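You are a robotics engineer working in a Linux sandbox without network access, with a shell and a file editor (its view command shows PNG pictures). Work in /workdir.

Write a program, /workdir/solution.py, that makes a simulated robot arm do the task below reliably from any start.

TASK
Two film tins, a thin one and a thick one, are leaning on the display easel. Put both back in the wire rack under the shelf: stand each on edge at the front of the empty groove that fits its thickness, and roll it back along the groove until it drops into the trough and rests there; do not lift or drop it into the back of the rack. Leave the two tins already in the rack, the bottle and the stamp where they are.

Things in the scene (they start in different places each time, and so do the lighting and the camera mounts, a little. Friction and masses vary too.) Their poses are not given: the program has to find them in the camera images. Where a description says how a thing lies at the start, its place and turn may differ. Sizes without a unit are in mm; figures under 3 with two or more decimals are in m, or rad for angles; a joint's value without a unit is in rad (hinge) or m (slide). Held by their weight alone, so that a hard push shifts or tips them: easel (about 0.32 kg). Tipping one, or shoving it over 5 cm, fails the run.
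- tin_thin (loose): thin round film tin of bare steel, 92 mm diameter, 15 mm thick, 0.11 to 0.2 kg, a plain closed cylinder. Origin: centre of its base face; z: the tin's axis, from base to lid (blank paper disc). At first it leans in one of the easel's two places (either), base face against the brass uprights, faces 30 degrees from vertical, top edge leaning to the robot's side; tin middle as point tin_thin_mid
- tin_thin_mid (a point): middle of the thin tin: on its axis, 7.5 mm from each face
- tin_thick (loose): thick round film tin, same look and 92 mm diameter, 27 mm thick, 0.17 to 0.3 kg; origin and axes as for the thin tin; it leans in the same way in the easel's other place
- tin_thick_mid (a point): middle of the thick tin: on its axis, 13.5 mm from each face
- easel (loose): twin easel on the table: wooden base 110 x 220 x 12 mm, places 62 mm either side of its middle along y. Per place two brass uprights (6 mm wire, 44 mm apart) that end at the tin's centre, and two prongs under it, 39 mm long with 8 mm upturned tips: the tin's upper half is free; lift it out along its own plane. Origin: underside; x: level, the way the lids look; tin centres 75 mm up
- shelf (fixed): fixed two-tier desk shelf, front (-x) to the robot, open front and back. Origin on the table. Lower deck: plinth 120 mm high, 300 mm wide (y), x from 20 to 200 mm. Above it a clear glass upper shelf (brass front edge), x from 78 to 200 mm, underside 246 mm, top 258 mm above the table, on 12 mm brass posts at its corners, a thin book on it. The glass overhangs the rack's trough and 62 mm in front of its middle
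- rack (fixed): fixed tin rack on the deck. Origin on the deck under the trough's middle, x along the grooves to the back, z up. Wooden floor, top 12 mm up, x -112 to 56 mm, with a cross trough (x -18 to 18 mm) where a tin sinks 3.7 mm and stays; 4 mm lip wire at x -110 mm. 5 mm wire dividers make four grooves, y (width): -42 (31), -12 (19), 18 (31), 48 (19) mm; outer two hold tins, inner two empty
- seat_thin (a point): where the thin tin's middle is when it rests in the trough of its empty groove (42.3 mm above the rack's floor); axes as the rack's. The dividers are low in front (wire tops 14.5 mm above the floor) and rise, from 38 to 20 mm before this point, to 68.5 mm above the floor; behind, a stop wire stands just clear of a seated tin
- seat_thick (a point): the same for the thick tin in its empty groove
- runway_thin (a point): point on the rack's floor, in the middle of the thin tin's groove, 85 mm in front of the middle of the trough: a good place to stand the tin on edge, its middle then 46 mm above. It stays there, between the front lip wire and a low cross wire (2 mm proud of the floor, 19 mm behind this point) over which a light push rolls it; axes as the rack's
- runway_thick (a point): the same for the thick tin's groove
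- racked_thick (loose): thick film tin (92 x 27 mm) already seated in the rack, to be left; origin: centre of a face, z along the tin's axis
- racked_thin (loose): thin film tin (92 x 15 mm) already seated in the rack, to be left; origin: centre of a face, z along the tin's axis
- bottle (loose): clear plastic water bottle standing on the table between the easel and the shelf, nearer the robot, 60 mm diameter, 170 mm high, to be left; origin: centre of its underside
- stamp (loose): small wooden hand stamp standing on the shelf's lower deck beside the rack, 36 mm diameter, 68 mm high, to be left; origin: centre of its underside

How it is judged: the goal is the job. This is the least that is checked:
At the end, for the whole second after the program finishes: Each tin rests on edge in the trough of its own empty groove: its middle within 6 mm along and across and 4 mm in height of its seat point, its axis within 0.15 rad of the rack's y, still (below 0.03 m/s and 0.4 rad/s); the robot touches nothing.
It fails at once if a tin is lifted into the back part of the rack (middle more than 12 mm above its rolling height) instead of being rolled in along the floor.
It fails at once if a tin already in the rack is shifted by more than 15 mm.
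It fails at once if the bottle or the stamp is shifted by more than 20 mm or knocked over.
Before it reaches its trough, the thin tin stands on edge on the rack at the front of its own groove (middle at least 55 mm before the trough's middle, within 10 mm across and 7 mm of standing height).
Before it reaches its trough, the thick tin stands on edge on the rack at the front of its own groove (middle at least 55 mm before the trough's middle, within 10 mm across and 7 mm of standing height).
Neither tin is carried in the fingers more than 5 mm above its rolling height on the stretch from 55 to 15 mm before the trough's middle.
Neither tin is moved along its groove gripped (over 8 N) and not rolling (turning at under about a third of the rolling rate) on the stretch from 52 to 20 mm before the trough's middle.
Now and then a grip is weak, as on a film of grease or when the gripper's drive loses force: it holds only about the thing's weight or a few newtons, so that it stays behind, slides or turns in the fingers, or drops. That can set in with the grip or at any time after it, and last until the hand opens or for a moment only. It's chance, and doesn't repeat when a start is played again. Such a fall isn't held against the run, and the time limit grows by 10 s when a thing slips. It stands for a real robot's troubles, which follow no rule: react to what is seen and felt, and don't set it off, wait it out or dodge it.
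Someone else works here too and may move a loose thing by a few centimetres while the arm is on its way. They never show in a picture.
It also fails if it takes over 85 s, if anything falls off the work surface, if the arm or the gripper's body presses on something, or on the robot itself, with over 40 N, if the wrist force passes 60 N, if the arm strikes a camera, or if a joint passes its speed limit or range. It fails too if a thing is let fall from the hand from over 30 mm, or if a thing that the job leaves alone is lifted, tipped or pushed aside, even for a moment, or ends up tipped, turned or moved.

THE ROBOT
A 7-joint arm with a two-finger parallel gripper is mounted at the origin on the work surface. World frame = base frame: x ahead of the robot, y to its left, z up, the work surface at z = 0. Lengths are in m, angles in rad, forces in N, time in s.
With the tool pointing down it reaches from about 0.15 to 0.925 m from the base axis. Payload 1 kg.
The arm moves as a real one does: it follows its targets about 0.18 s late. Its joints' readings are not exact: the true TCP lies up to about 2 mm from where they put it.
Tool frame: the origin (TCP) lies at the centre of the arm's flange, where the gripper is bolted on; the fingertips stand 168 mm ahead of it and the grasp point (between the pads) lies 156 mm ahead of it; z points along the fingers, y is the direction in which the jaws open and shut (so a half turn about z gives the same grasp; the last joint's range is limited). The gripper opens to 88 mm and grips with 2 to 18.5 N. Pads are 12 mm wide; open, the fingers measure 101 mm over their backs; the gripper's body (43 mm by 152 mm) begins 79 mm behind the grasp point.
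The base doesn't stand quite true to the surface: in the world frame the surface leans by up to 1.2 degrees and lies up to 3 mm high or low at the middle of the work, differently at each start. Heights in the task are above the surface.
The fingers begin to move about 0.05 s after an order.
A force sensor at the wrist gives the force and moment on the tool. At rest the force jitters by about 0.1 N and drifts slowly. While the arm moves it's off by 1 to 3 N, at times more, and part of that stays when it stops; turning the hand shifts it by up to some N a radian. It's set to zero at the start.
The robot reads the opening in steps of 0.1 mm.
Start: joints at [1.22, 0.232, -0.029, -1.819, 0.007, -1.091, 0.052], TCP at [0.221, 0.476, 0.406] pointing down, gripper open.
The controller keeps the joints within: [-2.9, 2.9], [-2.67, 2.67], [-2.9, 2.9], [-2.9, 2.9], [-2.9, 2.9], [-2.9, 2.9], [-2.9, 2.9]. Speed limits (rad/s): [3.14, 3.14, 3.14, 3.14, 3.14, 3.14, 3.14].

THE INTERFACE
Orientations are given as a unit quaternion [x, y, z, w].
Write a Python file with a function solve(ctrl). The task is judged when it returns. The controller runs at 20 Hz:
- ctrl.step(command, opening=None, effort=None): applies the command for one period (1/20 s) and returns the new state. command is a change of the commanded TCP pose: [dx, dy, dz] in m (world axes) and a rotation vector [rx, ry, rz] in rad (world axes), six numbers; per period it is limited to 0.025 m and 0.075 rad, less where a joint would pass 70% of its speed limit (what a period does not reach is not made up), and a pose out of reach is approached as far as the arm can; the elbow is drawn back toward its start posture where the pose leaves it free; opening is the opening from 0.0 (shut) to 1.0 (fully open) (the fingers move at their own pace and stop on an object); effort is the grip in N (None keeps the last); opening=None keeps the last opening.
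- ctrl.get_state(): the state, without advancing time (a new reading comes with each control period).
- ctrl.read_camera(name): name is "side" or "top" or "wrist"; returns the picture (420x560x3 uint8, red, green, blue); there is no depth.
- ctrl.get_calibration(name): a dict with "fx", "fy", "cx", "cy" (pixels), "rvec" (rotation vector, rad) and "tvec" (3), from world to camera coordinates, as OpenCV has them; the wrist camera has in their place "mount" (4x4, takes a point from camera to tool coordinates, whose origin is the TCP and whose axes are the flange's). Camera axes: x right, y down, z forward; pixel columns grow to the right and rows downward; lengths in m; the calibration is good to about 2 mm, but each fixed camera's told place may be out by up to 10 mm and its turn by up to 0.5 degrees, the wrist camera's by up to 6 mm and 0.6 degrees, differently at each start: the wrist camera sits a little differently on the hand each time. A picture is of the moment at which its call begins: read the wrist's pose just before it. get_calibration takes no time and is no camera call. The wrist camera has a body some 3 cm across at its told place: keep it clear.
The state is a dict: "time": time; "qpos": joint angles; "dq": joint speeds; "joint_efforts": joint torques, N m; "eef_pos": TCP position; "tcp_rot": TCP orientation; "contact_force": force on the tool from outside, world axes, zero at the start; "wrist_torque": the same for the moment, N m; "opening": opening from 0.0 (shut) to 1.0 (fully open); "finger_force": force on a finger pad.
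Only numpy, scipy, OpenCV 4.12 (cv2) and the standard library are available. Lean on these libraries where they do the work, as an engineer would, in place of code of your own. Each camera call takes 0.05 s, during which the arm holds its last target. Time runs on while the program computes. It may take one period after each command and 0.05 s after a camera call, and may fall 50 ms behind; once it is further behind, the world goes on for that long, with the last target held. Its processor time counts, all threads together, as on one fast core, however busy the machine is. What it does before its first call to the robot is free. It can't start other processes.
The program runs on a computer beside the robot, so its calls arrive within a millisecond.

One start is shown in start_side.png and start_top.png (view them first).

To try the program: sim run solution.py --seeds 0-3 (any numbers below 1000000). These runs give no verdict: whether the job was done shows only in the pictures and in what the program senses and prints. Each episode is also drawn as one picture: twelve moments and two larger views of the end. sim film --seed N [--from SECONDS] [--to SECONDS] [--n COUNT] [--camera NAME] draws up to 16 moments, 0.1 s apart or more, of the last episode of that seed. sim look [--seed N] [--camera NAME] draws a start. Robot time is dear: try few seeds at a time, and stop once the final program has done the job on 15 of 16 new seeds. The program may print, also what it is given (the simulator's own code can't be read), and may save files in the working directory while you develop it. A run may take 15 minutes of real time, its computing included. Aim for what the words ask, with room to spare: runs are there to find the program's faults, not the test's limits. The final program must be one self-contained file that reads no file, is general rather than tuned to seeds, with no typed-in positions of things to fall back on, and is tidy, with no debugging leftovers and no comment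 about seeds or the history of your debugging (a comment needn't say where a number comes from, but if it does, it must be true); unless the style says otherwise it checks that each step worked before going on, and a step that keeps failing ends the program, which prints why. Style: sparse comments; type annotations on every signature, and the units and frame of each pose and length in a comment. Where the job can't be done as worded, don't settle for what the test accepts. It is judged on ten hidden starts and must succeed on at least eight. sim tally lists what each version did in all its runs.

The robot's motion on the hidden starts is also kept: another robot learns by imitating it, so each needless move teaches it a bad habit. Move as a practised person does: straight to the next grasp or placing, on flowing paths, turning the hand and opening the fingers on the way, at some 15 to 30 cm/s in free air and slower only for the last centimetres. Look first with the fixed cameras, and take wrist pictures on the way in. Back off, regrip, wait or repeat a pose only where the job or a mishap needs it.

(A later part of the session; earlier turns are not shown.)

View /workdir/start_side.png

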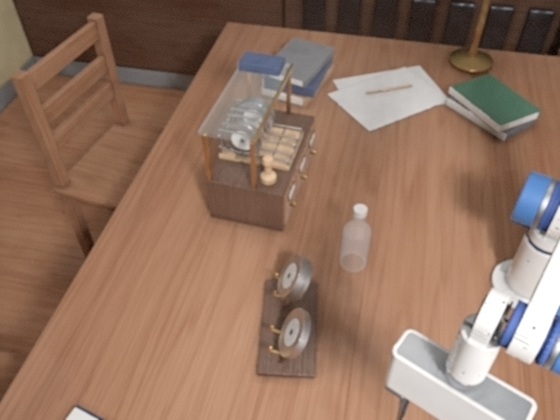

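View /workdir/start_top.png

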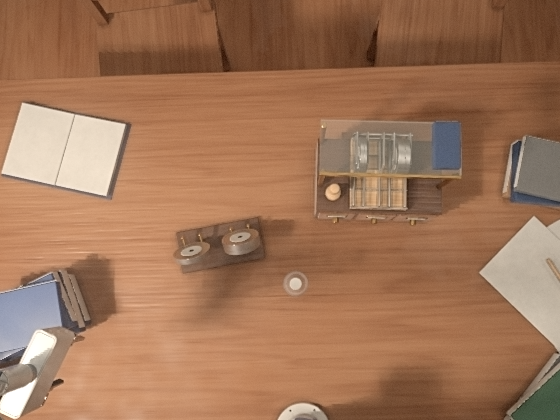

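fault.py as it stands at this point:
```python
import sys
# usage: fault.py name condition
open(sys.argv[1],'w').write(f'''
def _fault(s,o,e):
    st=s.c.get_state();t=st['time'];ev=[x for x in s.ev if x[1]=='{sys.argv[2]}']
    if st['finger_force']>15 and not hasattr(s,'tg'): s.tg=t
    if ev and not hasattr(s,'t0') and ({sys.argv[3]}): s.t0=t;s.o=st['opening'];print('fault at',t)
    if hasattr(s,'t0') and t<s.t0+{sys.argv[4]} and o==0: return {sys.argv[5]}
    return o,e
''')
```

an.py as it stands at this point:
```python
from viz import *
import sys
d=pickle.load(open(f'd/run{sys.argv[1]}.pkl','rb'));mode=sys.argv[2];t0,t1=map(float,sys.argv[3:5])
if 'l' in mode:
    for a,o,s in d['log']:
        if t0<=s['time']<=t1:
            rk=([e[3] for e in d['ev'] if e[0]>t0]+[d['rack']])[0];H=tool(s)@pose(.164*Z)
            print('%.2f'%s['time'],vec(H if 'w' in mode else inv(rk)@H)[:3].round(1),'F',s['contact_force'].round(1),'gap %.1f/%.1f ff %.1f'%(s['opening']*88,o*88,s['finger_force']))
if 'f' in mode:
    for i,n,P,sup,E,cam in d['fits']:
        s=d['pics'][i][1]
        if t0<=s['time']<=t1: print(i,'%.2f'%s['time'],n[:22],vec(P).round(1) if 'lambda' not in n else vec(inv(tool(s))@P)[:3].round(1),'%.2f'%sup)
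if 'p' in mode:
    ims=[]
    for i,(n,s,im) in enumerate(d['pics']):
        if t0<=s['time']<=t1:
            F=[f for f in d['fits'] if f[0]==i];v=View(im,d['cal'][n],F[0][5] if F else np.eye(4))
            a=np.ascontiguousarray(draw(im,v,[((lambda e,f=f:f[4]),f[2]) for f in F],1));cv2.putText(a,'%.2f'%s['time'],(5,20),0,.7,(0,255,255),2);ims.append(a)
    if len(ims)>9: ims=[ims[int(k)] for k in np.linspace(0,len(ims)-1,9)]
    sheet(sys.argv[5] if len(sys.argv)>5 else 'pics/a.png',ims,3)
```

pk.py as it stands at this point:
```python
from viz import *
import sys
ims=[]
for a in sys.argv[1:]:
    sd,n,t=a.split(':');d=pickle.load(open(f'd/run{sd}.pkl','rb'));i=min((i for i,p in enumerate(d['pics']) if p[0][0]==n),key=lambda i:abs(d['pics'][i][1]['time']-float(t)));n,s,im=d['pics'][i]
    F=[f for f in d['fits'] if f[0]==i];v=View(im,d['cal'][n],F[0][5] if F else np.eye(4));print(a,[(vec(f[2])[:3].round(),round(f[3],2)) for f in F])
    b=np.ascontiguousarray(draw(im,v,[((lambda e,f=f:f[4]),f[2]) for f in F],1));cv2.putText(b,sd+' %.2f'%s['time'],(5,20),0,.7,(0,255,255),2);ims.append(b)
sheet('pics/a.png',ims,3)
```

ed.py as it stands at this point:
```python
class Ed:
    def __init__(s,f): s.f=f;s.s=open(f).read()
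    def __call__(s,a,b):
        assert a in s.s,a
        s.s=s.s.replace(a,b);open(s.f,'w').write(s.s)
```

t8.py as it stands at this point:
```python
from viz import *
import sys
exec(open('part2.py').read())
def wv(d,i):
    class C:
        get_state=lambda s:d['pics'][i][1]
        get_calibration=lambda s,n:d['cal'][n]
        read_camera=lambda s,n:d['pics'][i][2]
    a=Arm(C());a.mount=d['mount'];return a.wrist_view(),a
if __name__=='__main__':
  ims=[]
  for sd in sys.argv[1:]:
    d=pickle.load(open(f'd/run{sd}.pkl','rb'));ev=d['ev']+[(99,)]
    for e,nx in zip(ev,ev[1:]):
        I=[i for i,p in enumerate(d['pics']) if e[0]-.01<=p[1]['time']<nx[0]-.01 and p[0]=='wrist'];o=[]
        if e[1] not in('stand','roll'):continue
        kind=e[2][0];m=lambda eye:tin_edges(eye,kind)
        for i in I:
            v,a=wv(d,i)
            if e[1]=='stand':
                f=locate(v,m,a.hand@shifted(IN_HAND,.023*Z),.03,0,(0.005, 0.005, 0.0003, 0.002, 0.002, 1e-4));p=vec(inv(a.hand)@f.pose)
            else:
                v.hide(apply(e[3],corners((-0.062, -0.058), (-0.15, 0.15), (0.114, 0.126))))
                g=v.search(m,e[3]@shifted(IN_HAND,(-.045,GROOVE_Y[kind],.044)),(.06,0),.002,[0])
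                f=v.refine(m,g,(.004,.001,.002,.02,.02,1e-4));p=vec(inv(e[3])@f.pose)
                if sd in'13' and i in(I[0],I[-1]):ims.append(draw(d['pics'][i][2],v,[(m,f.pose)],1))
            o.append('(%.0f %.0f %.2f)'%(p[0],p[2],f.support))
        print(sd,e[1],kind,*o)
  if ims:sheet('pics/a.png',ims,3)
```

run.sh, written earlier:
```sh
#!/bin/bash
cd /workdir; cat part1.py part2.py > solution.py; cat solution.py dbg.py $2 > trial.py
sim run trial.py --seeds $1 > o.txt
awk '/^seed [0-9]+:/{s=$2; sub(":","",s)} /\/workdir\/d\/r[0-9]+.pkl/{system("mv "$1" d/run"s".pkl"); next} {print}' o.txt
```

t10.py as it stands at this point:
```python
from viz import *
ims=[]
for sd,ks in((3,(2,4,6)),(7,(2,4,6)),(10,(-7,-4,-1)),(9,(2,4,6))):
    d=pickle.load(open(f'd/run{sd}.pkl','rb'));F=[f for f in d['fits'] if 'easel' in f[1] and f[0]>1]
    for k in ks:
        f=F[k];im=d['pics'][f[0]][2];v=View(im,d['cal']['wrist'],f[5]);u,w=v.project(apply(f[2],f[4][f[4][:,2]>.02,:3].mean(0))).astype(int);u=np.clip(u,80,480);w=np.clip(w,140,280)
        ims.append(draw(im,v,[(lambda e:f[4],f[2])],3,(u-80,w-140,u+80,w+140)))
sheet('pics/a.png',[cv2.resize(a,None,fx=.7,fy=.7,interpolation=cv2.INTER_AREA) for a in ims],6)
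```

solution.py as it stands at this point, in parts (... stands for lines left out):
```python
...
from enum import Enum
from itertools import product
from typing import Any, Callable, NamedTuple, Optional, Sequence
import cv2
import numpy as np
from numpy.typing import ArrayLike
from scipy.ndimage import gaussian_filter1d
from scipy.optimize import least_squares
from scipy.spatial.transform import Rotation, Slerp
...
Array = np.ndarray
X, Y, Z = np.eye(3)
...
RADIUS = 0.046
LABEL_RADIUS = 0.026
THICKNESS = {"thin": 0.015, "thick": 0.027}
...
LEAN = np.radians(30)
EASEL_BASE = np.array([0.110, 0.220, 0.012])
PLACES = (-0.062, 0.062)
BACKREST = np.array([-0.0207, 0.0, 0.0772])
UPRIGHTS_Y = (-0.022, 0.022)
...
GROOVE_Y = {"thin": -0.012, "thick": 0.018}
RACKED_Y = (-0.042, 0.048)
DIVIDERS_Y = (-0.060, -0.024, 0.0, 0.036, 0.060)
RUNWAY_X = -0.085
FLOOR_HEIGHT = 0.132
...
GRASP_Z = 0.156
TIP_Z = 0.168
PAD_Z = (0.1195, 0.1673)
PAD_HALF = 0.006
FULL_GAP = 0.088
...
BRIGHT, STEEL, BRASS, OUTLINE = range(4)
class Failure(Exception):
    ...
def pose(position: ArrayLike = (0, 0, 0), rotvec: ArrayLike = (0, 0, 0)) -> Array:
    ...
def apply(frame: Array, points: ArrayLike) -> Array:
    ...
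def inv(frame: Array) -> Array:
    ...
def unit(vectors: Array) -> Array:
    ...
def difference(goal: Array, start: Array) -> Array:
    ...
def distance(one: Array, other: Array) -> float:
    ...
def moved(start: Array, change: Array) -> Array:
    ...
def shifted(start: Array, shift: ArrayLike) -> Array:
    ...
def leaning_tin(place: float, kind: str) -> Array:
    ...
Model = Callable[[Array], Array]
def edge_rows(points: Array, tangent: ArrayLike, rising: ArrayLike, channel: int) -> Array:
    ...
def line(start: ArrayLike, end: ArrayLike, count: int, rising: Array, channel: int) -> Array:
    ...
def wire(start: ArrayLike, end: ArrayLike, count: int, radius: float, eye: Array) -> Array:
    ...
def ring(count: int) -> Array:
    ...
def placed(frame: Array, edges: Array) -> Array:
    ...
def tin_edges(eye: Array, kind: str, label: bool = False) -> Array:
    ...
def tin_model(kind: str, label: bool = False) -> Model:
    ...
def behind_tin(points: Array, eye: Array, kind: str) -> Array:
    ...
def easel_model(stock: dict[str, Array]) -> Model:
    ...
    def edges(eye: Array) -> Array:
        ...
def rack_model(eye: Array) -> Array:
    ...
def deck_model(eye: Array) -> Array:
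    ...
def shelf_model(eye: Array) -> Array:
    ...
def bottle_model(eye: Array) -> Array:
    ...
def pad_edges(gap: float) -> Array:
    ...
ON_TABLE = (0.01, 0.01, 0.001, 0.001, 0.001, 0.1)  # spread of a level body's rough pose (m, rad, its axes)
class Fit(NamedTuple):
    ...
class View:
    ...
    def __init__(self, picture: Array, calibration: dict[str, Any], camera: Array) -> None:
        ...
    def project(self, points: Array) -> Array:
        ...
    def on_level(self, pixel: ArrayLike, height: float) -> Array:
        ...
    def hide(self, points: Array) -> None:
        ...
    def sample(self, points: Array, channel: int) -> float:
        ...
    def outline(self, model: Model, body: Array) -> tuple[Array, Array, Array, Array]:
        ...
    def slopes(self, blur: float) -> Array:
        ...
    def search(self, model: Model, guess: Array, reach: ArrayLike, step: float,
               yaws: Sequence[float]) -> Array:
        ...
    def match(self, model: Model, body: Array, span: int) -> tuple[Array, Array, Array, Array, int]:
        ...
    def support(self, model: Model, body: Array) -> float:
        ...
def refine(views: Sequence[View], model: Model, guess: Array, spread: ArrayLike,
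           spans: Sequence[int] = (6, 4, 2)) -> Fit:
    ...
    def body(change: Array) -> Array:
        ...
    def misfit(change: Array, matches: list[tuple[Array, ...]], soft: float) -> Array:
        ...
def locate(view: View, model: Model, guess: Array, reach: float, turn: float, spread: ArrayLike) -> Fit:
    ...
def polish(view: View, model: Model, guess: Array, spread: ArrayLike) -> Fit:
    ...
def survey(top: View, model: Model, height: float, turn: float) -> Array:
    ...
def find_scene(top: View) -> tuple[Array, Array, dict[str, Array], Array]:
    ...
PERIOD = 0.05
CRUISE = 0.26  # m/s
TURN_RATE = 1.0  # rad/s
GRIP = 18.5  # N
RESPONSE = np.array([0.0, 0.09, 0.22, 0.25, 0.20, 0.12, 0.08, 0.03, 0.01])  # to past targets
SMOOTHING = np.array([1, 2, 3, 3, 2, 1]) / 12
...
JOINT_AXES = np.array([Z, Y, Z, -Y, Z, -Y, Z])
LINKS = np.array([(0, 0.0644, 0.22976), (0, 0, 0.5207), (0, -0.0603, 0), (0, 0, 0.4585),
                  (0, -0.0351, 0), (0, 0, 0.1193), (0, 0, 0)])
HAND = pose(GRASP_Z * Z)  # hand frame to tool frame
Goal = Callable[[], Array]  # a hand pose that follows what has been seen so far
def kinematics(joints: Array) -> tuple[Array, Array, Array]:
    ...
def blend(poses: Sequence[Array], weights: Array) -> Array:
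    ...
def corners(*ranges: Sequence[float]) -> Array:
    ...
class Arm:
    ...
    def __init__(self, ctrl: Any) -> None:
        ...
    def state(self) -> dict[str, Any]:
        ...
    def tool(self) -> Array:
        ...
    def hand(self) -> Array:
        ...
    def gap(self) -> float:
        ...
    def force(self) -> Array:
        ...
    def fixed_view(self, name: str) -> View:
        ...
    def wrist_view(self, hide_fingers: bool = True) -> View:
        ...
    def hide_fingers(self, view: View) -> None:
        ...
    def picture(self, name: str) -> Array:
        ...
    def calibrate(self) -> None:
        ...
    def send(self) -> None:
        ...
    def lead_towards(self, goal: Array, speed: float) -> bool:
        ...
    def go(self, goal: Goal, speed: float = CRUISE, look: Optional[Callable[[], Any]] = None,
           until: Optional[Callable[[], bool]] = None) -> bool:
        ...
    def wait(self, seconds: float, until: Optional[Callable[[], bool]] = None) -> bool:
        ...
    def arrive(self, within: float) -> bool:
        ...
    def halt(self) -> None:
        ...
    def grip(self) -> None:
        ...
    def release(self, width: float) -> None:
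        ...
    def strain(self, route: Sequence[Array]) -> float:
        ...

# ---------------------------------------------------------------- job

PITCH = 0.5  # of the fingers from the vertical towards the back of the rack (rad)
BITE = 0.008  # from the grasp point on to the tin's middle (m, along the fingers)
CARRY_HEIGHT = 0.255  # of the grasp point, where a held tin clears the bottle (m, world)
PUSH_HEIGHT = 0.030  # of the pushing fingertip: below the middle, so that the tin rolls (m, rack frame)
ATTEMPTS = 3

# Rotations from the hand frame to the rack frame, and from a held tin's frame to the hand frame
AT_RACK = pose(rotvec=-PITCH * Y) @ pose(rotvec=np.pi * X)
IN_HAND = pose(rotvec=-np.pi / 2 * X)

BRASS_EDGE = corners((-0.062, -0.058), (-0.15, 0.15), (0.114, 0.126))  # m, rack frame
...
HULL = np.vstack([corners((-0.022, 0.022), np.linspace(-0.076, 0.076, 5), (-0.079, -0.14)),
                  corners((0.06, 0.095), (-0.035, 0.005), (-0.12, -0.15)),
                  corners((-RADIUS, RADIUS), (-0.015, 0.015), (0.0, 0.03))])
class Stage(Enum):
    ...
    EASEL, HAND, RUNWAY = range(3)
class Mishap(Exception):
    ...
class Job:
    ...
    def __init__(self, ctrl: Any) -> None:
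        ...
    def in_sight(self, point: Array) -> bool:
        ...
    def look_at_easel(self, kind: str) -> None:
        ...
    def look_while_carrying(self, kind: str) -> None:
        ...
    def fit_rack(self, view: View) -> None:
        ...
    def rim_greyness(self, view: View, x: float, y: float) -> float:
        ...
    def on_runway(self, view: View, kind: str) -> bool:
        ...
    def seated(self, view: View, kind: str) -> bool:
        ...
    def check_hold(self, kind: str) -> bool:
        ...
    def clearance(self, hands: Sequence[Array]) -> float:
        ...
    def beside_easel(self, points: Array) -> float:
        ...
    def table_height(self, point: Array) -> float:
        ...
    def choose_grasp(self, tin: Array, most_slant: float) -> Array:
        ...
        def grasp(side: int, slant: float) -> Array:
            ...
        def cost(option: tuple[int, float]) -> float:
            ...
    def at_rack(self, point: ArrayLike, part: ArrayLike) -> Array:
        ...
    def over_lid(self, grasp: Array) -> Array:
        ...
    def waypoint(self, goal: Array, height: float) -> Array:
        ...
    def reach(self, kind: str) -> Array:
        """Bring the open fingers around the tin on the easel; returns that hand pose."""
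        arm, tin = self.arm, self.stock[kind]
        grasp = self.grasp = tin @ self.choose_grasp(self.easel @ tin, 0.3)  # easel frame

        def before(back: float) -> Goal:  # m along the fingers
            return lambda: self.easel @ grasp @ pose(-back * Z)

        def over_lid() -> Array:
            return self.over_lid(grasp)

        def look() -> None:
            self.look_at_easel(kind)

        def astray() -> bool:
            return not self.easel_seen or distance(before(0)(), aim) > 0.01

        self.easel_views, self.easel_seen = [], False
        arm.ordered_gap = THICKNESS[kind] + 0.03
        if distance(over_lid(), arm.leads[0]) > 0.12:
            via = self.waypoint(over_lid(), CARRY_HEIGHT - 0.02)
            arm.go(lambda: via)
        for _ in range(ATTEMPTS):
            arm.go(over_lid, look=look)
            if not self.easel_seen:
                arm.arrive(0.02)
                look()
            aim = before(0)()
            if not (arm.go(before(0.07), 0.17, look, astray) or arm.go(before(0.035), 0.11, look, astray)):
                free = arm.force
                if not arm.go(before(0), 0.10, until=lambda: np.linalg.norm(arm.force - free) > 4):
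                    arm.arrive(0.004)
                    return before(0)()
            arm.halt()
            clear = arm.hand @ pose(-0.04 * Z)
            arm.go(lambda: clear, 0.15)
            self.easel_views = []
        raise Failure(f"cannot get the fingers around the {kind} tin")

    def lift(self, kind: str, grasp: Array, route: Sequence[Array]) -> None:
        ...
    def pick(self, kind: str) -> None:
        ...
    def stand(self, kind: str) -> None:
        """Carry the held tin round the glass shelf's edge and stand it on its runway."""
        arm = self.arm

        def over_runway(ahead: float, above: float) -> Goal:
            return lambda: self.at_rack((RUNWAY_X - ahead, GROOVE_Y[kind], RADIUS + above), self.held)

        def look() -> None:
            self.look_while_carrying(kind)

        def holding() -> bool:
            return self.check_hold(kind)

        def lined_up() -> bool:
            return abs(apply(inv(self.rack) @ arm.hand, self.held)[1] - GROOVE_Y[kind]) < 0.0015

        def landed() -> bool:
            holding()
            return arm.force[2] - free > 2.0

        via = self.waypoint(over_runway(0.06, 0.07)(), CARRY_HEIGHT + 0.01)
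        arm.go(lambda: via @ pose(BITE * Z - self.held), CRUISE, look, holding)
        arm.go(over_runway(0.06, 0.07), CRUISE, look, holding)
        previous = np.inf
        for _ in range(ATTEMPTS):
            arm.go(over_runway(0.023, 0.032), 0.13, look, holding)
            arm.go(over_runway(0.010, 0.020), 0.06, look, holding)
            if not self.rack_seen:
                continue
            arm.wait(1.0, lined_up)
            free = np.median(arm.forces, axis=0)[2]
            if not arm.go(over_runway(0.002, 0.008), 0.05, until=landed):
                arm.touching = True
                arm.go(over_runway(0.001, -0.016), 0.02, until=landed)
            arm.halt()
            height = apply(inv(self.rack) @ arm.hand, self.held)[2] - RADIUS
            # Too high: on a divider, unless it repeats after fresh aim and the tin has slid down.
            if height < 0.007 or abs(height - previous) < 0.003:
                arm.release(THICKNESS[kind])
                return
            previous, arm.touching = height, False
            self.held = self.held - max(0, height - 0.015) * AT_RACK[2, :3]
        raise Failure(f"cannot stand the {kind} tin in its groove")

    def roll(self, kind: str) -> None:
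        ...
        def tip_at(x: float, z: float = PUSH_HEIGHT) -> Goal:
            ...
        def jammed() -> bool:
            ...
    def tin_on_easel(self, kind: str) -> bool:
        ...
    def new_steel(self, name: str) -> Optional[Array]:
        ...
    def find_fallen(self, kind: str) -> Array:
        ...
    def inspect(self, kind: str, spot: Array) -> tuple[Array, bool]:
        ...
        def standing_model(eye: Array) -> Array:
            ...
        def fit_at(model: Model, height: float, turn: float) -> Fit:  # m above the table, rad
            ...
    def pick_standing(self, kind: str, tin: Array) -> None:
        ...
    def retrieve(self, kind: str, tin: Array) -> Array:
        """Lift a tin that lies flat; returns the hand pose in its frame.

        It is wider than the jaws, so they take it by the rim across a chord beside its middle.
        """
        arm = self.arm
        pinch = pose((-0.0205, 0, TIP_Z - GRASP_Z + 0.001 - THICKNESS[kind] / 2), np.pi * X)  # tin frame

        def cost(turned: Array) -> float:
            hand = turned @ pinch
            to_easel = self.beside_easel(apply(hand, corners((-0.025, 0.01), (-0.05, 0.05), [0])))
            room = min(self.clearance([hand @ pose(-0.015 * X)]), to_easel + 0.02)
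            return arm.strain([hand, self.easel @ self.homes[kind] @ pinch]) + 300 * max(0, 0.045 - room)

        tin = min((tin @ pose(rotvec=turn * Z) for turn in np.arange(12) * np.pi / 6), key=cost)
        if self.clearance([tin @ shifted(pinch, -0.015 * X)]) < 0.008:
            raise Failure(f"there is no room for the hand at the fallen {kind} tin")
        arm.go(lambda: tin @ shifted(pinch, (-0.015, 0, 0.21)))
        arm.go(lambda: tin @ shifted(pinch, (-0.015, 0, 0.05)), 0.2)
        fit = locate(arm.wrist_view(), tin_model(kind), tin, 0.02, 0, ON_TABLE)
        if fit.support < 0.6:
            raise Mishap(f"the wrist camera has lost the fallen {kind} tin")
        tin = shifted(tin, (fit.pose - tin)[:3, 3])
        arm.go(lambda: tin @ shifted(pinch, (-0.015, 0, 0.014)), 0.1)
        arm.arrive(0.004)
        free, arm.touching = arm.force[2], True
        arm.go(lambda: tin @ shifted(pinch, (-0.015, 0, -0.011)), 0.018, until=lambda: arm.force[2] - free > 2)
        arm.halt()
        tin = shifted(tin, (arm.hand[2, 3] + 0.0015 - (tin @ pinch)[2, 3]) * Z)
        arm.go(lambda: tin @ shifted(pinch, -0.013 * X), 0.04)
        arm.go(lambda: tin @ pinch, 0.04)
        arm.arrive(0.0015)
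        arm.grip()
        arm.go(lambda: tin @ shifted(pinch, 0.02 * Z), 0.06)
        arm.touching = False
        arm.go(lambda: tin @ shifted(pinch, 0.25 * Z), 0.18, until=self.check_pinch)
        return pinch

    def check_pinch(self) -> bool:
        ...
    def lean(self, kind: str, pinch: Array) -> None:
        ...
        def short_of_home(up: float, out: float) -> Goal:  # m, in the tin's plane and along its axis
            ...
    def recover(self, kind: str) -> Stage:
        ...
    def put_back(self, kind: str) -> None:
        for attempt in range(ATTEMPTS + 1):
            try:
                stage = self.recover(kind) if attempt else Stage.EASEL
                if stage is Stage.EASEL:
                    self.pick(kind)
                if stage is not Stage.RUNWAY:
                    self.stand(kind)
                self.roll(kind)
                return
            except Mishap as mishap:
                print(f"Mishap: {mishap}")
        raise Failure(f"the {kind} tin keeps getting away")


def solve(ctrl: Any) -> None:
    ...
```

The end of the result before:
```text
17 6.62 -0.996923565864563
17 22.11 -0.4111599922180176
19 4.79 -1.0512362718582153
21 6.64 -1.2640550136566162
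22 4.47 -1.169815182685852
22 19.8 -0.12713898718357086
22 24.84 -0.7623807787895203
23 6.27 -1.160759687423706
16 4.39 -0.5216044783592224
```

```bash
cd /workdir; sed -i 's/0.05) < -0.6:/0.05) < -0.75:/' part2.py; ./run.sh 17,19,21,22,23 fc.py; python3 fault.py fd.py stand "t>ev[0][0]+2.9" 0.3 "s.o+.03,2"; ./run.sh 18 fd.py
```

```text
seed 17: ran (47.54 s, 0.54 s of it while the program computed)
  peaks : {'wrist_N': 10.6, 'joint_speed': 0.57}
    fault at 6.4333
    Mishap: the thin tin is not in the fingers
     release [ -72.7 -371.7  -36.8] held [0. 0. 8.] dF [-2.  -1.2  3.3]
     release [-84.4 -11.1  46.9] held [0. 0. 8.] dF [-2.4 -1.1  8.1]
     release [-87.   18.4  47.4] held [0. 0. 8.] dF [-1.2 -0.3  5.5]
    Both tins rest in their troughs.
    [(0.53, 'pick', ['thin']), (6.43, 'stand', ['thin']), (6.58, 'recover', ['thin']), (6.63, 'tin_on_easel', ['thin']), (7.88, 'find_fallen', ['thin']), (8.48, 'inspect', ['thin']), (11.04, 'retrieve', ['thin']), (17.64, 'lean', ['thin']), (21.79, 'tin_on_easel', ['thin']), (24.09, 'pick', ['thin']), (26.89, 'stand', ['thin']), (30.84, 'roll', ['thin']), (33.84, 'pick', ['thick']), (38.64, 'stand', ['thick']), (42.74, 'roll', ['thick'])]
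seed 19: ran (52.57 s, 0.67 s of it while the program computed)
  peaks : {'wrist_N': 35.07, 'joint_speed': 0.47}
    fault at 4.7167
    Mishap: the thick tin is not in the fingers
    Mishap: the fingers lost the fallen tin's rim
     release [-138.   542.2  -33.4] held [0. 0. 8.] dF [-1.  -1.   2.9]
    Mishap: the thick tin does not lean on the easel
     release [-86.2  18.   48.6] held [0. 0. 8.] dF [-1.2  0.8  5.4]
     release [-85.8 -12.4  44.4] held [-3.  0. 17.] dF [-1.3  1.1  6.1]
    Both tins rest in their troughs.
    [(0.57, 'pick', ['thick']), (4.62, 'stand', ['thick']), (4.87, 'recover', ['thick']), (4.92, 'tin_on_easel', ['thick']), (6.07, 'find_fallen', ['thick']), (6.67, 'inspect', ['thick']), (8.07, 'retrieve', ['thick']), (13.42, 'recover', ['thick']), (14.57, 'find_fallen', ['thick']), (15.17, 'inspect', ['thick']), (16.22, 'retrieve', ['thick']), (22.77, 'lean', ['thick']), (27.12, 'tin_on_easel', ['thick']), (29.17, 'recover', ['thick']), (29.22, 'tin_on_easel', ['thick']), (29.57, 'pick', ['thick']), (32.17, 'stand', ['thick']), (36.52, 'roll', ['thick']), (39.47, 'pick', ['thin']), (43.82, 'stand', ['thin']), (47.87, 'roll', ['thin'])]
seed 21: ran (44.16 s, 0.61 s of it while the program computed)
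  peaks : {'wrist_N': 16.59, 'joint_speed': 0.47}
    fault at 6.55
    Mishap: the thin tin is not in the fingers
     release [-176.6 -298.9  -32.6] held [0. 0. 8.] dF [-1.7 -0.7  2.8]
     release [-86.2 -11.8  47.6] held [-0. -0.  4.] dF [-0.3 -0.7  3.9]
     release [-85.5  19.1  46.4] held [0. 0. 8.] dF [-0.4  0.3  3.8]
    Both tins rest in their troughs.
    [(0.55, 'pick', ['thin']), (6.45, 'stand', ['thin']), (6.7, 'recover', ['thin']), (6.75, 'tin_on_easel', ['thin']), (7.95, 'find_fallen', ['thin']), (8.55, 'inspect', ['thin']), (10.4, 'retrieve', ['thin']), (15.7, 'lean', ['thin']), (19.85, 'tin_on_easel', ['thin']), (21.85, 'pick', ['thin']), (24.8, 'stand', ['thin']), (28.35, 'roll', ['thin']), (31.25, 'pick', ['thick']), (35.5, 'stand', ['thick']), (39.3, 'roll', ['thick'])]
seed 22: ran (31.65 s, 0.5 s of it while the program computed)
  peaks : {'wrist_N': 13.16, 'joint_speed': 0.48}
    fault at 4.2
    Mishap: the thick tin is not in the fingers
     release [-234.7  438.9  -31.6] held [0. 0. 8.] dF [-2.  -0.7  2.9]
    Mishap: the thick tin is not in the fingers
    Mishap: the thick tin is not in the fingers
    Mishap: the thick tin is not in the fingers
    Stopped: the thick tin keeps getting away
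    [(0.55, 'pick', ['thick']), (4.1, 'stand', ['thick']), (4.35, 'recover', ['thick']), (4.4, 'tin_on_easel', ['thick']), (5.7, 'find_fallen', ['thick']), (6.3, 'inspect', ['thick']), (7.8, 'retrieve', ['thick']), (15.0, 'lean', ['thick']), (19.55, 'tin_on_easel', ['thick']), (21.55, 'pick', ['thick']), (23.5, 'recover', ['thick']), (23.95, 'tin_on_easel', ['thick']), (24.85, 'pick', ['thick']), (27.1, 'recover', ['thick']), (27.5, 'tin_on_easel', ['thick']), (28.35, 'pick', ['thick'])]
seed 23: ran (32.37 s, 0.47 s of it while the program computed)
  peaks : {'wrist_N': 7.88, 'joint_speed': 0.49}
    fault at 5.925
    Mishap: the thick tin is not in the fingers
     release [-86.4  17.2  49. ] held [4. 0. 7.] dF [-0.  -0.5  2.2]
     release [-86.1 -11.7  49.8] held [0. 0. 8.] dF [-1.6 -0.9  4.1]
    Both tins rest in their troughs.
    [(0.53, 'pick', ['thick']), (5.92, 'stand', ['thick']), (6.08, 'recover', ['thick']), (6.12, 'tin_on_easel', ['thick']), (7.22, 'find_fallen', ['thick']), (8.32, 'inspect', ['thick']), (10.07, 'pick_standing', ['thick']), (13.93, 'stand', ['thick']), (17.18, 'roll', ['thick']), (20.12, 'pick', ['thin']), (24.38, 'stand', ['thin']), (27.68, 'roll', ['thin'])]
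5 run
seed 18: ran (23.94 s, 0.34 s of it while the program computed)
  peaks : {'wrist_N': 7.2, 'joint_speed': 0.48}
    fault at 7.2417
     release [-97.7  18.2  68.2] held [-3. -0. 13.] dF [-3.9  1.   8.6]
     release [-85.6 -12.   47.3] held [-2.  0. 12.] dF [-0.8  0.6  5.1]
    Both tins rest in their troughs.
    [(0.49, 'pick', ['thick']), (4.34, 'stand', ['thick']), (8.19, 'roll', ['thick']), (11.14, 'pick', ['thin']), (15.69, 'stand', ['thin']), (19.24, 'roll', ['thin'])]
1 run
```

```bash
cd /workdir; python3 an.py 18 l 7.1 8.3;python3 an.py 18 f 6.5 8.3; python3 an.py 19 lw 0 50 | awk -F'[][]' '{split($4,f," "); if (f[3]>14) print}'; python3 pk.py 22:w:7.7 22:w:14.9 22:w:21.5 19:w:8 19:w:10.5 19:w:29.1
```

View /workdir/pics/a.png

```text
7.14 [-100.2   18.5   71.6] F [ 1.7  0.8 -1.8] gap 26.8/0.0 ff 18.4
7.19 [-97.9  18.5  69.8] F [ 1.9  0.7 -1.9] gap 26.8/0.0 ff 18.4
7.24 [-96.1  18.4  68. ] F [ 1.3  0.4 -1.5] gap 26.8/0.0 ff 18.4
7.29 [-94.4  18.3  66.3] F [ 1.5  0.1 -1.7] gap 27.0/29.5 ff 2.0
7.34 [-92.3  17.9  65.3] F [ 2.2  0.2 -0. ] gap 28.6/29.5 ff 0.0
7.39 [-90.7  17.7  64. ] F [ 2.   0.7 -0.2] gap 29.1/29.5 ff 0.0
7.49 [-89.9  17.6  64.2] F [2.4 0.6 0.1] gap 29.5/29.5 ff 0.0
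7.54 [-90.7  17.2  65.9] F [ 2.1 -0.   0.1] gap 29.5/29.5 ff 0.0
7.64 [-95.8  16.9  71.4] F [2.1 0.7 0.6] gap 29.5/0.0 ff 0.0
7.69 [-98.6  16.9  74.1] F [ 1.4  0.1 -1.8] gap 26.8/0.0 ff 18.5
7.74 [-101.    17.    75.8] F [ 2.2  0.7 -1.6] gap 26.8/0.0 ff 18.5
7.79 [-102.1   17.2   76.9] F [ 1.8  0.5 -1.5] gap 26.8/0.0 ff 18.5
7.84 [-101.9   17.5   77.3] F [ 2.1  0.5 -1.4] gap 26.8/0.0 ff 18.5
7.89 [-101.5   18.1   76.7] F [ 1.7  0.8 -1.7] gap 26.8/0.0 ff 18.5
7.94 [-100.5   18.3   75.8] F [ 1.9  0.3 -1.4] gap 26.8/0.0 ff 18.5
7.99 [-99.4  18.4  74.4] F [ 1.9  0.5 -2.1] gap 26.8/0.0 ff 18.5
8.04 [-97.7  18.2  73.5] F [-1.8  1.5  7.2] gap 26.8/0.0 ff 18.5
8.09 [-95.1  17.   74. ] F [-1.3  1.2  6.2] gap 26.8/47.0 ff 18.5
8.14 [-94.1  17.1  73.5] F [1.6 0.9 0.2] gap 30.8/47.0 ff 0.0
8.19 [-94.3  17.6  72.9] F [1.8 0.9 0.2] gap 38.4/47.0 ff 0.0
8.24 [-95.   17.8  72.4] F [1.8 0.5 0.3] gap 44.0/47.0 ff 0.0
8.29 [-95.9  17.9  72.3] F [1.8 0.5 0.1] gap 46.0/47.0 ff 0.0
19 6.59 tin_model.<locals>.<la [  2.9  -0.1 165.5] 0.80
19 6.59 deck_model [ 681.1 -203.8  132.8   -0.2   -0.1  -99.1] 0.90
19 6.59 rack_model [ 679.9 -207.2  132.8   -0.6    0.1 -101.6] 0.88
20 6.74 tin_model.<locals>.<la [ 19.3  -0.3 224.6] 0.59
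20 6.74 deck_model [ 680.3 -203.2  132.9   -0.6    0.1  -96.9] 0.93
20 6.74 rack_model [ 679.7 -206.8  133.    -1.1    0.4 -100.6] 0.84
21 7.39 tin_model.<locals>.<la [-11.5  -0.2 177.8] 0.57
21 7.39 deck_model [ 680.1 -203.2  133.4   -1.1    0.4  -98.9] 0.90
21 7.39 rack_model [ 678.8 -206.8  133.5   -1.5    0.7  -96. ] 0.97
22 7.54 tin_model.<locals>.<la [-12.2   0.1 178.4] 0.59
22 7.54 deck_model [ 679.2 -203.   133.8   -1.5    0.7  -99.6] 0.89
22 7.54 rack_model [ 678.5 -206.9  133.9   -1.9    0.9  -97.4] 0.96
11.52 [446.9 324.3   6.6] F [-4.7 -2.8 14.9] gap 87.9/88.0 ff 7.5
11.97 [447.6 324.3   6.8] F [-13.1  -2.8  14.2] gap 87.9/88.0 ff 7.2
12.02 [447.7 324.3   6.8] F [-15.1  -3.3  16.3] gap 87.9/88.0 ff 8.4
12.07 [447.8 324.3   6.8] F [-16.7  -3.6  18.2] gap 87.9/88.0 ff 9.3
12.12 [447.9 324.3   6.8] F [-17.5  -4.1  19.4] gap 87.9/88.0 ff 9.8
12.17 [448.  324.4   6.8] F [-18.   -4.4  19.9] gap 87.9/88.0 ff 10.1
12.22 [448.  324.3   6.8] F [-18.3  -4.7  20.5] gap 87.9/88.0 ff 10.4
12.27 [448.  324.4   6.8] F [-18.6  -4.8  21.2] gap 87.9/88.0 ff 10.8
12.32 [448.  324.4   6.8] F [-18.9  -4.9  22.5] gap 87.9/88.0 ff 11.4
12.37 [448.1 324.4   6.8] F [-19.4  -5.   23.6] gap 87.9/88.0 ff 12.0
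12.42 [448.1 324.3   6.8] F [-19.8  -5.3  25. ] gap 87.9/88.0 ff 12.7
12.47 [448.1 324.4   6.7] F [-20.1  -5.6  26.3] gap 87.9/88.0 ff 13.4
12.52 [448.1 324.3   6.7] F [-20.3  -5.8  26.7] gap 87.9/88.0 ff 13.6
12.57 [448.1 324.4   6.8] F [-20.5  -6.   26.4] gap 87.9/88.0 ff 13.4
12.62 [448.1 324.4   6.8] F [-20.8  -6.1  26.3] gap 87.9/88.0 ff 13.4
12.67 [448.2 324.4   6.8] F [-21.   -6.4  26.3] gap 87.9/88.0 ff 13.4
12.72 [448.1 324.4   6.8] F [-21.3  -6.6  26.2] gap 87.9/88.0 ff 13.4
12.77 [448.2 324.4   6.8] F [-21.6  -6.7  26.2] gap 87.9/88.0 ff 13.3
12.82 [448.2 324.4   6.8] F [-21.6  -6.9  26.4] gap 87.9/88.0 ff 13.4
12.87 [448.2 324.4   6.8] F [-21.6  -6.7  26.3] gap 87.9/0.0 ff 13.4
12.92 [448.1 326.3   6.7] F [-19.4   0.3  21.3] gap 83.9/0.0 ff 11.0
22:w:7.7 [(array([377., 375.,  43.]), 0.37), (array([376., 376.,  11.]), 1.0)]
22:w:14.9 [(array([449., 255.,  -5.]), 1.0)]
22:w:21.5 [(array([451., 252.,  -7.]), 0.91), (array([424., 307.,  72.]), 0.26)]
19:w:8 [(array([485., 326.,  46.]), 0.37), (array([479., 324.,  14.]), 0.93)]
19:w:10.5 [(array([482., 325.,  16.]), 0.81)]
19:w:29.1 [(array([564., 237.,   1.]), 0.91)]
```

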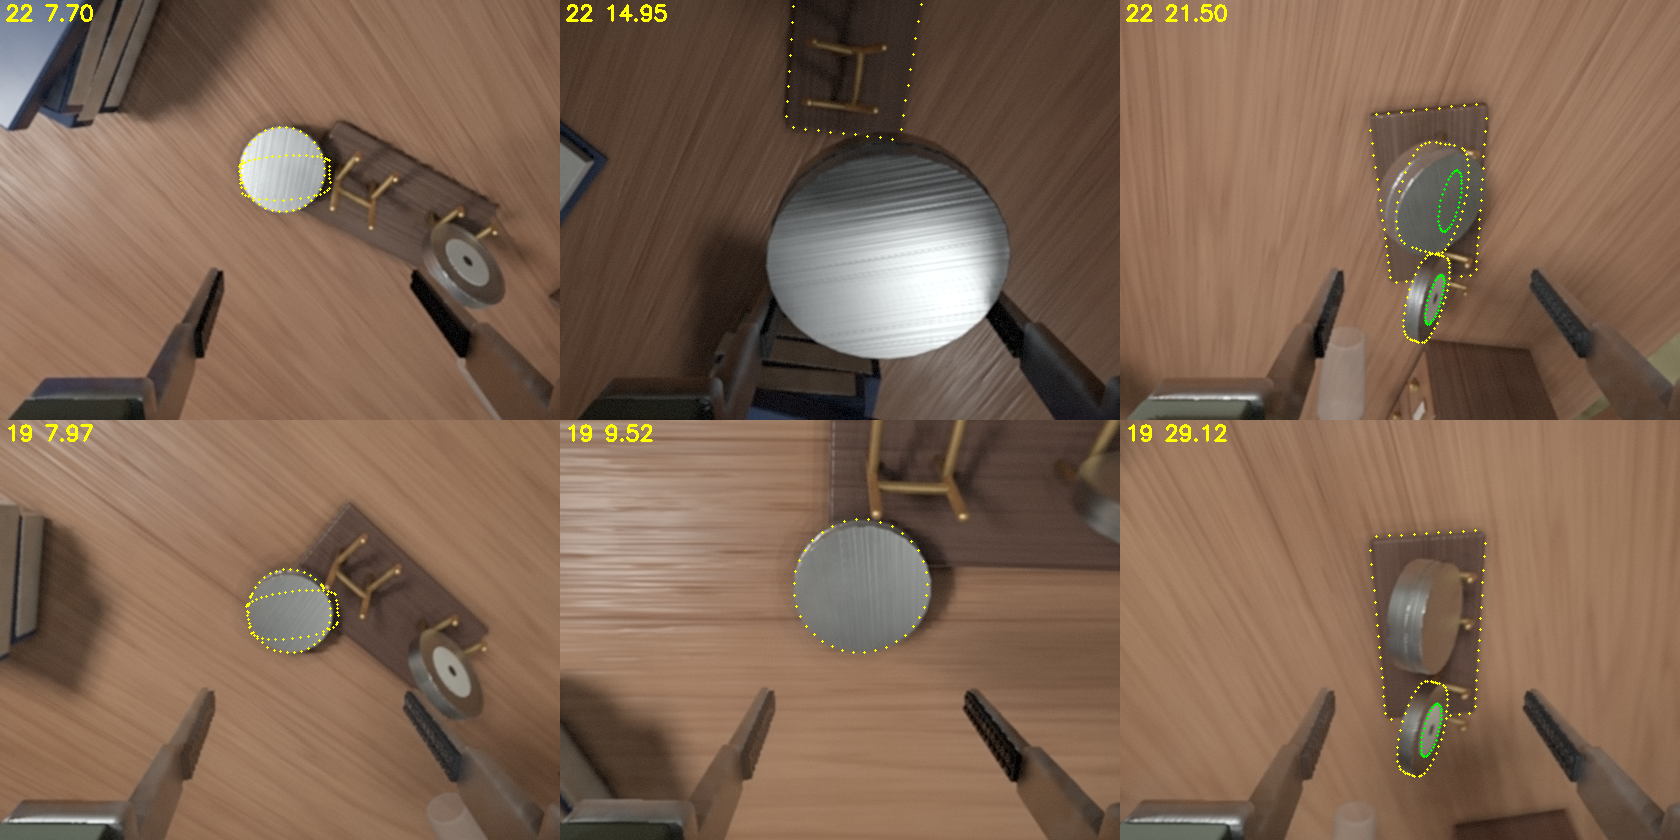

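```bash
cd /workdir; python3 - <<'E'
from ed import Ed
rep=Ed('part2.py')
rep("arm.hand[2, 3] + 0.0015 -","arm.hand[2, 3] + 0.0025 -");rep("GRASP_Z + 0.001 -","GRASP_Z + 0.002 -")
rep("""        arm.go(lambda: tin @ shifted(pinch, -0.013 * X), 0.04)
        arm.go(lambda: tin @ pinch, 0.04)
""","""        arm.go(lambda: tin @ shifted(pinch, (-0.015, 0, 0.005)), 0.03)
        if arm.go(lambda: tin @ pinch, 0.03, until=lambda: arm.force[2] - free > 15):
            raise Mishap(f"the fingers struck something at the fallen {kind} tin")
""")
rep("""            height = apply(inv(self.rack) @ arm.hand, self.held)[2] - RADIUS
""","""            level, height = arm.hand[2, 3], apply(inv(self.rack) @ arm.hand, self.held)[2] - RADIUS
""")
rep("abs(height - previous)","abs(level - previous)");rep("previous, arm.touching = height, False","previous, arm.touching = level, False")
rep("""        previous = np.inf
        for _ in range(ATTEMPTS):""","""        previous = np.inf  # the hand's height at the last landing (m, world)
        for _ in range(ATTEMPTS):""")
rep("ATTEMPTS = 3","ATTEMPTS = 4");rep("range(ATTEMPTS + 1)","range(ATTEMPTS)")
E
cat > t16.py <<'E'
from t8 import *
for sd in sys.argv[1:]:
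    d=pickle.load(open(f'd/run{sd}.pkl','rb'));F=d['fits'];j=Job.__new__(Job);r0=F[0][2];j.rack=d['rack'];off=(j.rack-r0)[:3,3];j.bottle=shifted(F[1][2],off)
    e0=max(F[2:4],key=lambda f:f[3])[2];E=[e[4] for e in d['ev'] if e[1]=='stand'];cb=[];cg=[];ch=[];P=[];Q=[]
    for a,o,s in d['log']:
        H=tool(s)@HAND;held=s['finger_force']>5 and s['opening']>.1;T=apply(H@shifted(IN_HAND,BITE*Z),tin_hull('thick'));B=apply(H,np.vstack([HULL[:28],[[0,0,.012]]]));p=np.vstack([B,T]) if held else B
        n=apply(inv(j.bottle),p);cb.append(np.hypot(np.maximum(np.hypot(n[:,0],n[:,1])-.03,0),np.maximum(n[:,2]-.17,0)).min())
        g=lambda p:np.linalg.norm(np.maximum(abs(apply(inv(j.rack),p)-[0,0,.12])-[.062,.16,.006],0),axis=1).min()
        ch.append(g(B));cg.append(g(T) if held else 1);P.append(H[:3,3]);Q.append(s['qpos'])
    t=[l[2]['time'] for l in d['log']];v=np.linalg.norm(np.diff(P,axis=0),axis=1)/np.diff(t);Q=np.array(Q)
    print(sd,'bottle %.0f tin-glass %.0f hand-glass %.0f vmax %.2f qmax %.2f q6 %.2f'%(min(cb)*1e3,min(cg)*1e3,min(ch)*1e3,v.max(),abs(Q).max(),abs(Q[:,5]).min()),'easel moved',(((E[0]-e0)[:2,3]-off[:2])*1e3).round(),((E[-1]-E[0])[:2,3]*1e3).round())
E
python3 t16.py $(seq 0 23)
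cat > fm.py <<'E'
_le=Job.look_at_easel
def _l(self,kind):
    k=len(self.stock);d=distance(self.arm.hand,self.easel@self.homes[kind])
    if not hasattr(self,'m%d'%k) and d<(0.125 if k==2 else 0.2):
        setattr(self,'m%d'%k,1);M=moved(self.easel,np.r_[(.03,-.025,0) if k==2 else (-.02,.04,0),0,0,.12])@inv(self.easel);self.easel=M@self.easel;print('moved at',self.arm.state['time'],round(d,3))
        for v in self.easel_views: v.camera=M@v.camera;v.from_world=inv(v.camera)
    _le(self,kind)
Job.look_at_easel=_l
E
./run.sh 24-26 fm.py
```

```text
0 bottle 33 tin-glass 7 hand-glass 20 vmax 0.29 qmax 2.31 q6 0.43 easel moved [4. 3.] [-2.  2.]
1 bottle 40 tin-glass 7 hand-glass 20 vmax 0.29 qmax 2.19 q6 0.29 easel moved [ 2. -3.] [ 1. -3.]
2 bottle 39 tin-glass 6 hand-glass 20 vmax 0.27 qmax 2.30 q6 0.37 easel moved [-0.  1.] [3. 6.]
3 bottle 34 tin-glass 9 hand-glass 20 vmax 0.29 qmax 2.39 q6 0.23 easel moved [-5.  0.] [-2.  2.]
4 bottle 36 tin-glass 8 hand-glass 20 vmax 0.28 qmax 2.28 q6 0.33 easel moved [ 3. -2.] [-0.  5.]
5 bottle 69 tin-glass 5 hand-glass 20 vmax 0.29 qmax 2.23 q6 0.30 easel moved [-7.  2.] [ 1. -1.]
6 bottle 33 tin-glass 5 hand-glass 20 vmax 0.28 qmax 2.27 q6 0.31 easel moved [-2.  3.] [-1.  3.]
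7 bottle 55 tin-glass 10 hand-glass 20 vmax 0.30 qmax 2.22 q6 0.32 easel moved [ 7. -5.] [-6.  5.]
8 bottle 56 tin-glass 10 hand-glass 21 vmax 0.29 qmax 2.31 q6 0.35 easel moved [0. 1.] [-2. -1.]
9 bottle 69 tin-glass 10 hand-glass 21 vmax 0.30 qmax 2.24 q6 0.36 easel moved [-7.  1.] [ 2. -1.]
10 bottle 46 tin-glass 10 hand-glass 21 vmax 0.28 qmax 2.25 q6 0.33 easel moved [ 3. -2.] [-2. -0.]
11 bottle 37 tin-glass 10 hand-glass 20 vmax 0.28 qmax 2.38 q6 0.25 easel moved [-4. -1.] [-2.  0.]
12 bottle 74 tin-glass 309 hand-glass 179 vmax 0.29 qmax 2.26 q6 0.26 easel moved [-2. -6.] [0. 0.]
13 bottle 92 tin-glass 263 hand-glass 89 vmax 0.29 qmax 2.34 q6 0.38 easel moved [-8. -8.] [0. 0.]
14 bottle 32 tin-glass 5 hand-glass 20 vmax 0.30 qmax 2.42 q6 0.37 easel moved [-1.  0.] [-2.  0.]
15 bottle 38 tin-glass 6 hand-glass 20 vmax 0.29 qmax 2.32 q6 0.22 easel moved [-2.  1.] [-1. -0.]
16 bottle 24 tin-glass 9 hand-glass 20 vmax 0.28 qmax 2.63 q6 0.33 easel moved [-0. -3.] [-3.  1.]
17 bottle 40 tin-glass 12 hand-glass 21 vmax 0.29 qmax 2.89 q6 0.27 easel moved [-2. -2.] [18.  6.]
18 bottle 36 tin-glass 6 hand-glass 20 vmax 0.31 qmax 2.51 q6 0.34 easel moved [-6.  1.] [-3.  2.]
19 bottle 51 tin-glass 4 hand-glass 20 vmax 0.29 qmax 2.24 q6 0.38 easel moved [2. 3.] [8. 4.]
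20 bottle 30 tin-glass 10 hand-glass 20 vmax 0.29 qmax 2.83 q6 0.35 easel moved [ 1. -2.] [-2. -2.]
21 bottle 29 tin-glass 11 hand-glass 20 vmax 0.28 qmax 2.31 q6 0.41 easel moved [-1.  2.] [-3. -0.]
22 bottle 235 tin-glass 310 hand-glass 246 vmax 0.28 qmax 2.31 q6 0.37 easel moved [3. 2.] [0. 0.]
23 bottle 36 tin-glass 12 hand-glass 20 vmax 0.28 qmax 2.36 q6 0.23 easel moved [-0. -0.] [-3. -0.]
seed 24: ran (23.27 s, 0.52 s of it while the program computed)
  peaks : {'wrist_N': 4.61, 'joint_speed': 0.53}
    moved at 2.2083 0.108
     release [-85.3 -13.7  48.8] held [0. 0. 8.] dF [-0.6  0.2  4.4]
    moved at 12.4667 0.175
     release [-86.   17.2  50.3] held [ 1. -0. 10.] dF [-0.5 -0.1  4.5]
    Both tins rest in their troughs.
    [(0.56, 'pick', ['thin']), (4.32, 'stand', ['thin']), (8.22, 'roll', ['thin']), (11.12, 'pick', ['thick']), (15.32, 'stand', ['thick']), (18.47, 'roll', ['thick'])]
seed 25: ran (29.35 s, 0.5 s of it while the program computed)
  peaks : {'wrist_N': 8.25, 'joint_speed': 0.53}
    moved at 3.9 0.111
     release [-86.2 -11.8  47.1] held [0. 0. 8.] dF [-1.8  0.3  4.6]
    moved at 16.7 0.158
     release [-86.   18.8  46.9] held [-2. -0.  8.] dF [-0.7 -0.5  5.9]
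    Both tins rest in their troughs.
    [(0.6, 'pick', ['thin']), (6.4, 'stand', ['thin']), (11.85, 'roll', ['thin']), (14.75, 'pick', ['thick']), (19.3, 'stand', ['thick']), (24.6, 'roll', ['thick'])]
seed 26: ran (27.12 s, 0.52 s of it while the program computed)
  peaks : {'wrist_N': 6.53, 'joint_speed': 0.43}
    moved at 4.4167 0.112
     release [-85.4  18.4  42. ] held [0. 0. 8.] dF [-2.1 -0.7  4.8]
    moved at 15.8167 0.143
     release [-85.  -11.3  43.7] held [0. 0. 8.] dF [-2.  -0.8  5.5]
    Both tins rest in their troughs.
    [(0.57, 'pick', ['thick']), (6.57, 'stand', ['thick']), (10.57, 'roll', ['thick']), (13.52, 'pick', ['thin']), (18.42, 'stand', ['thin']), (22.42, 'roll', ['thin'])]
3 run
```

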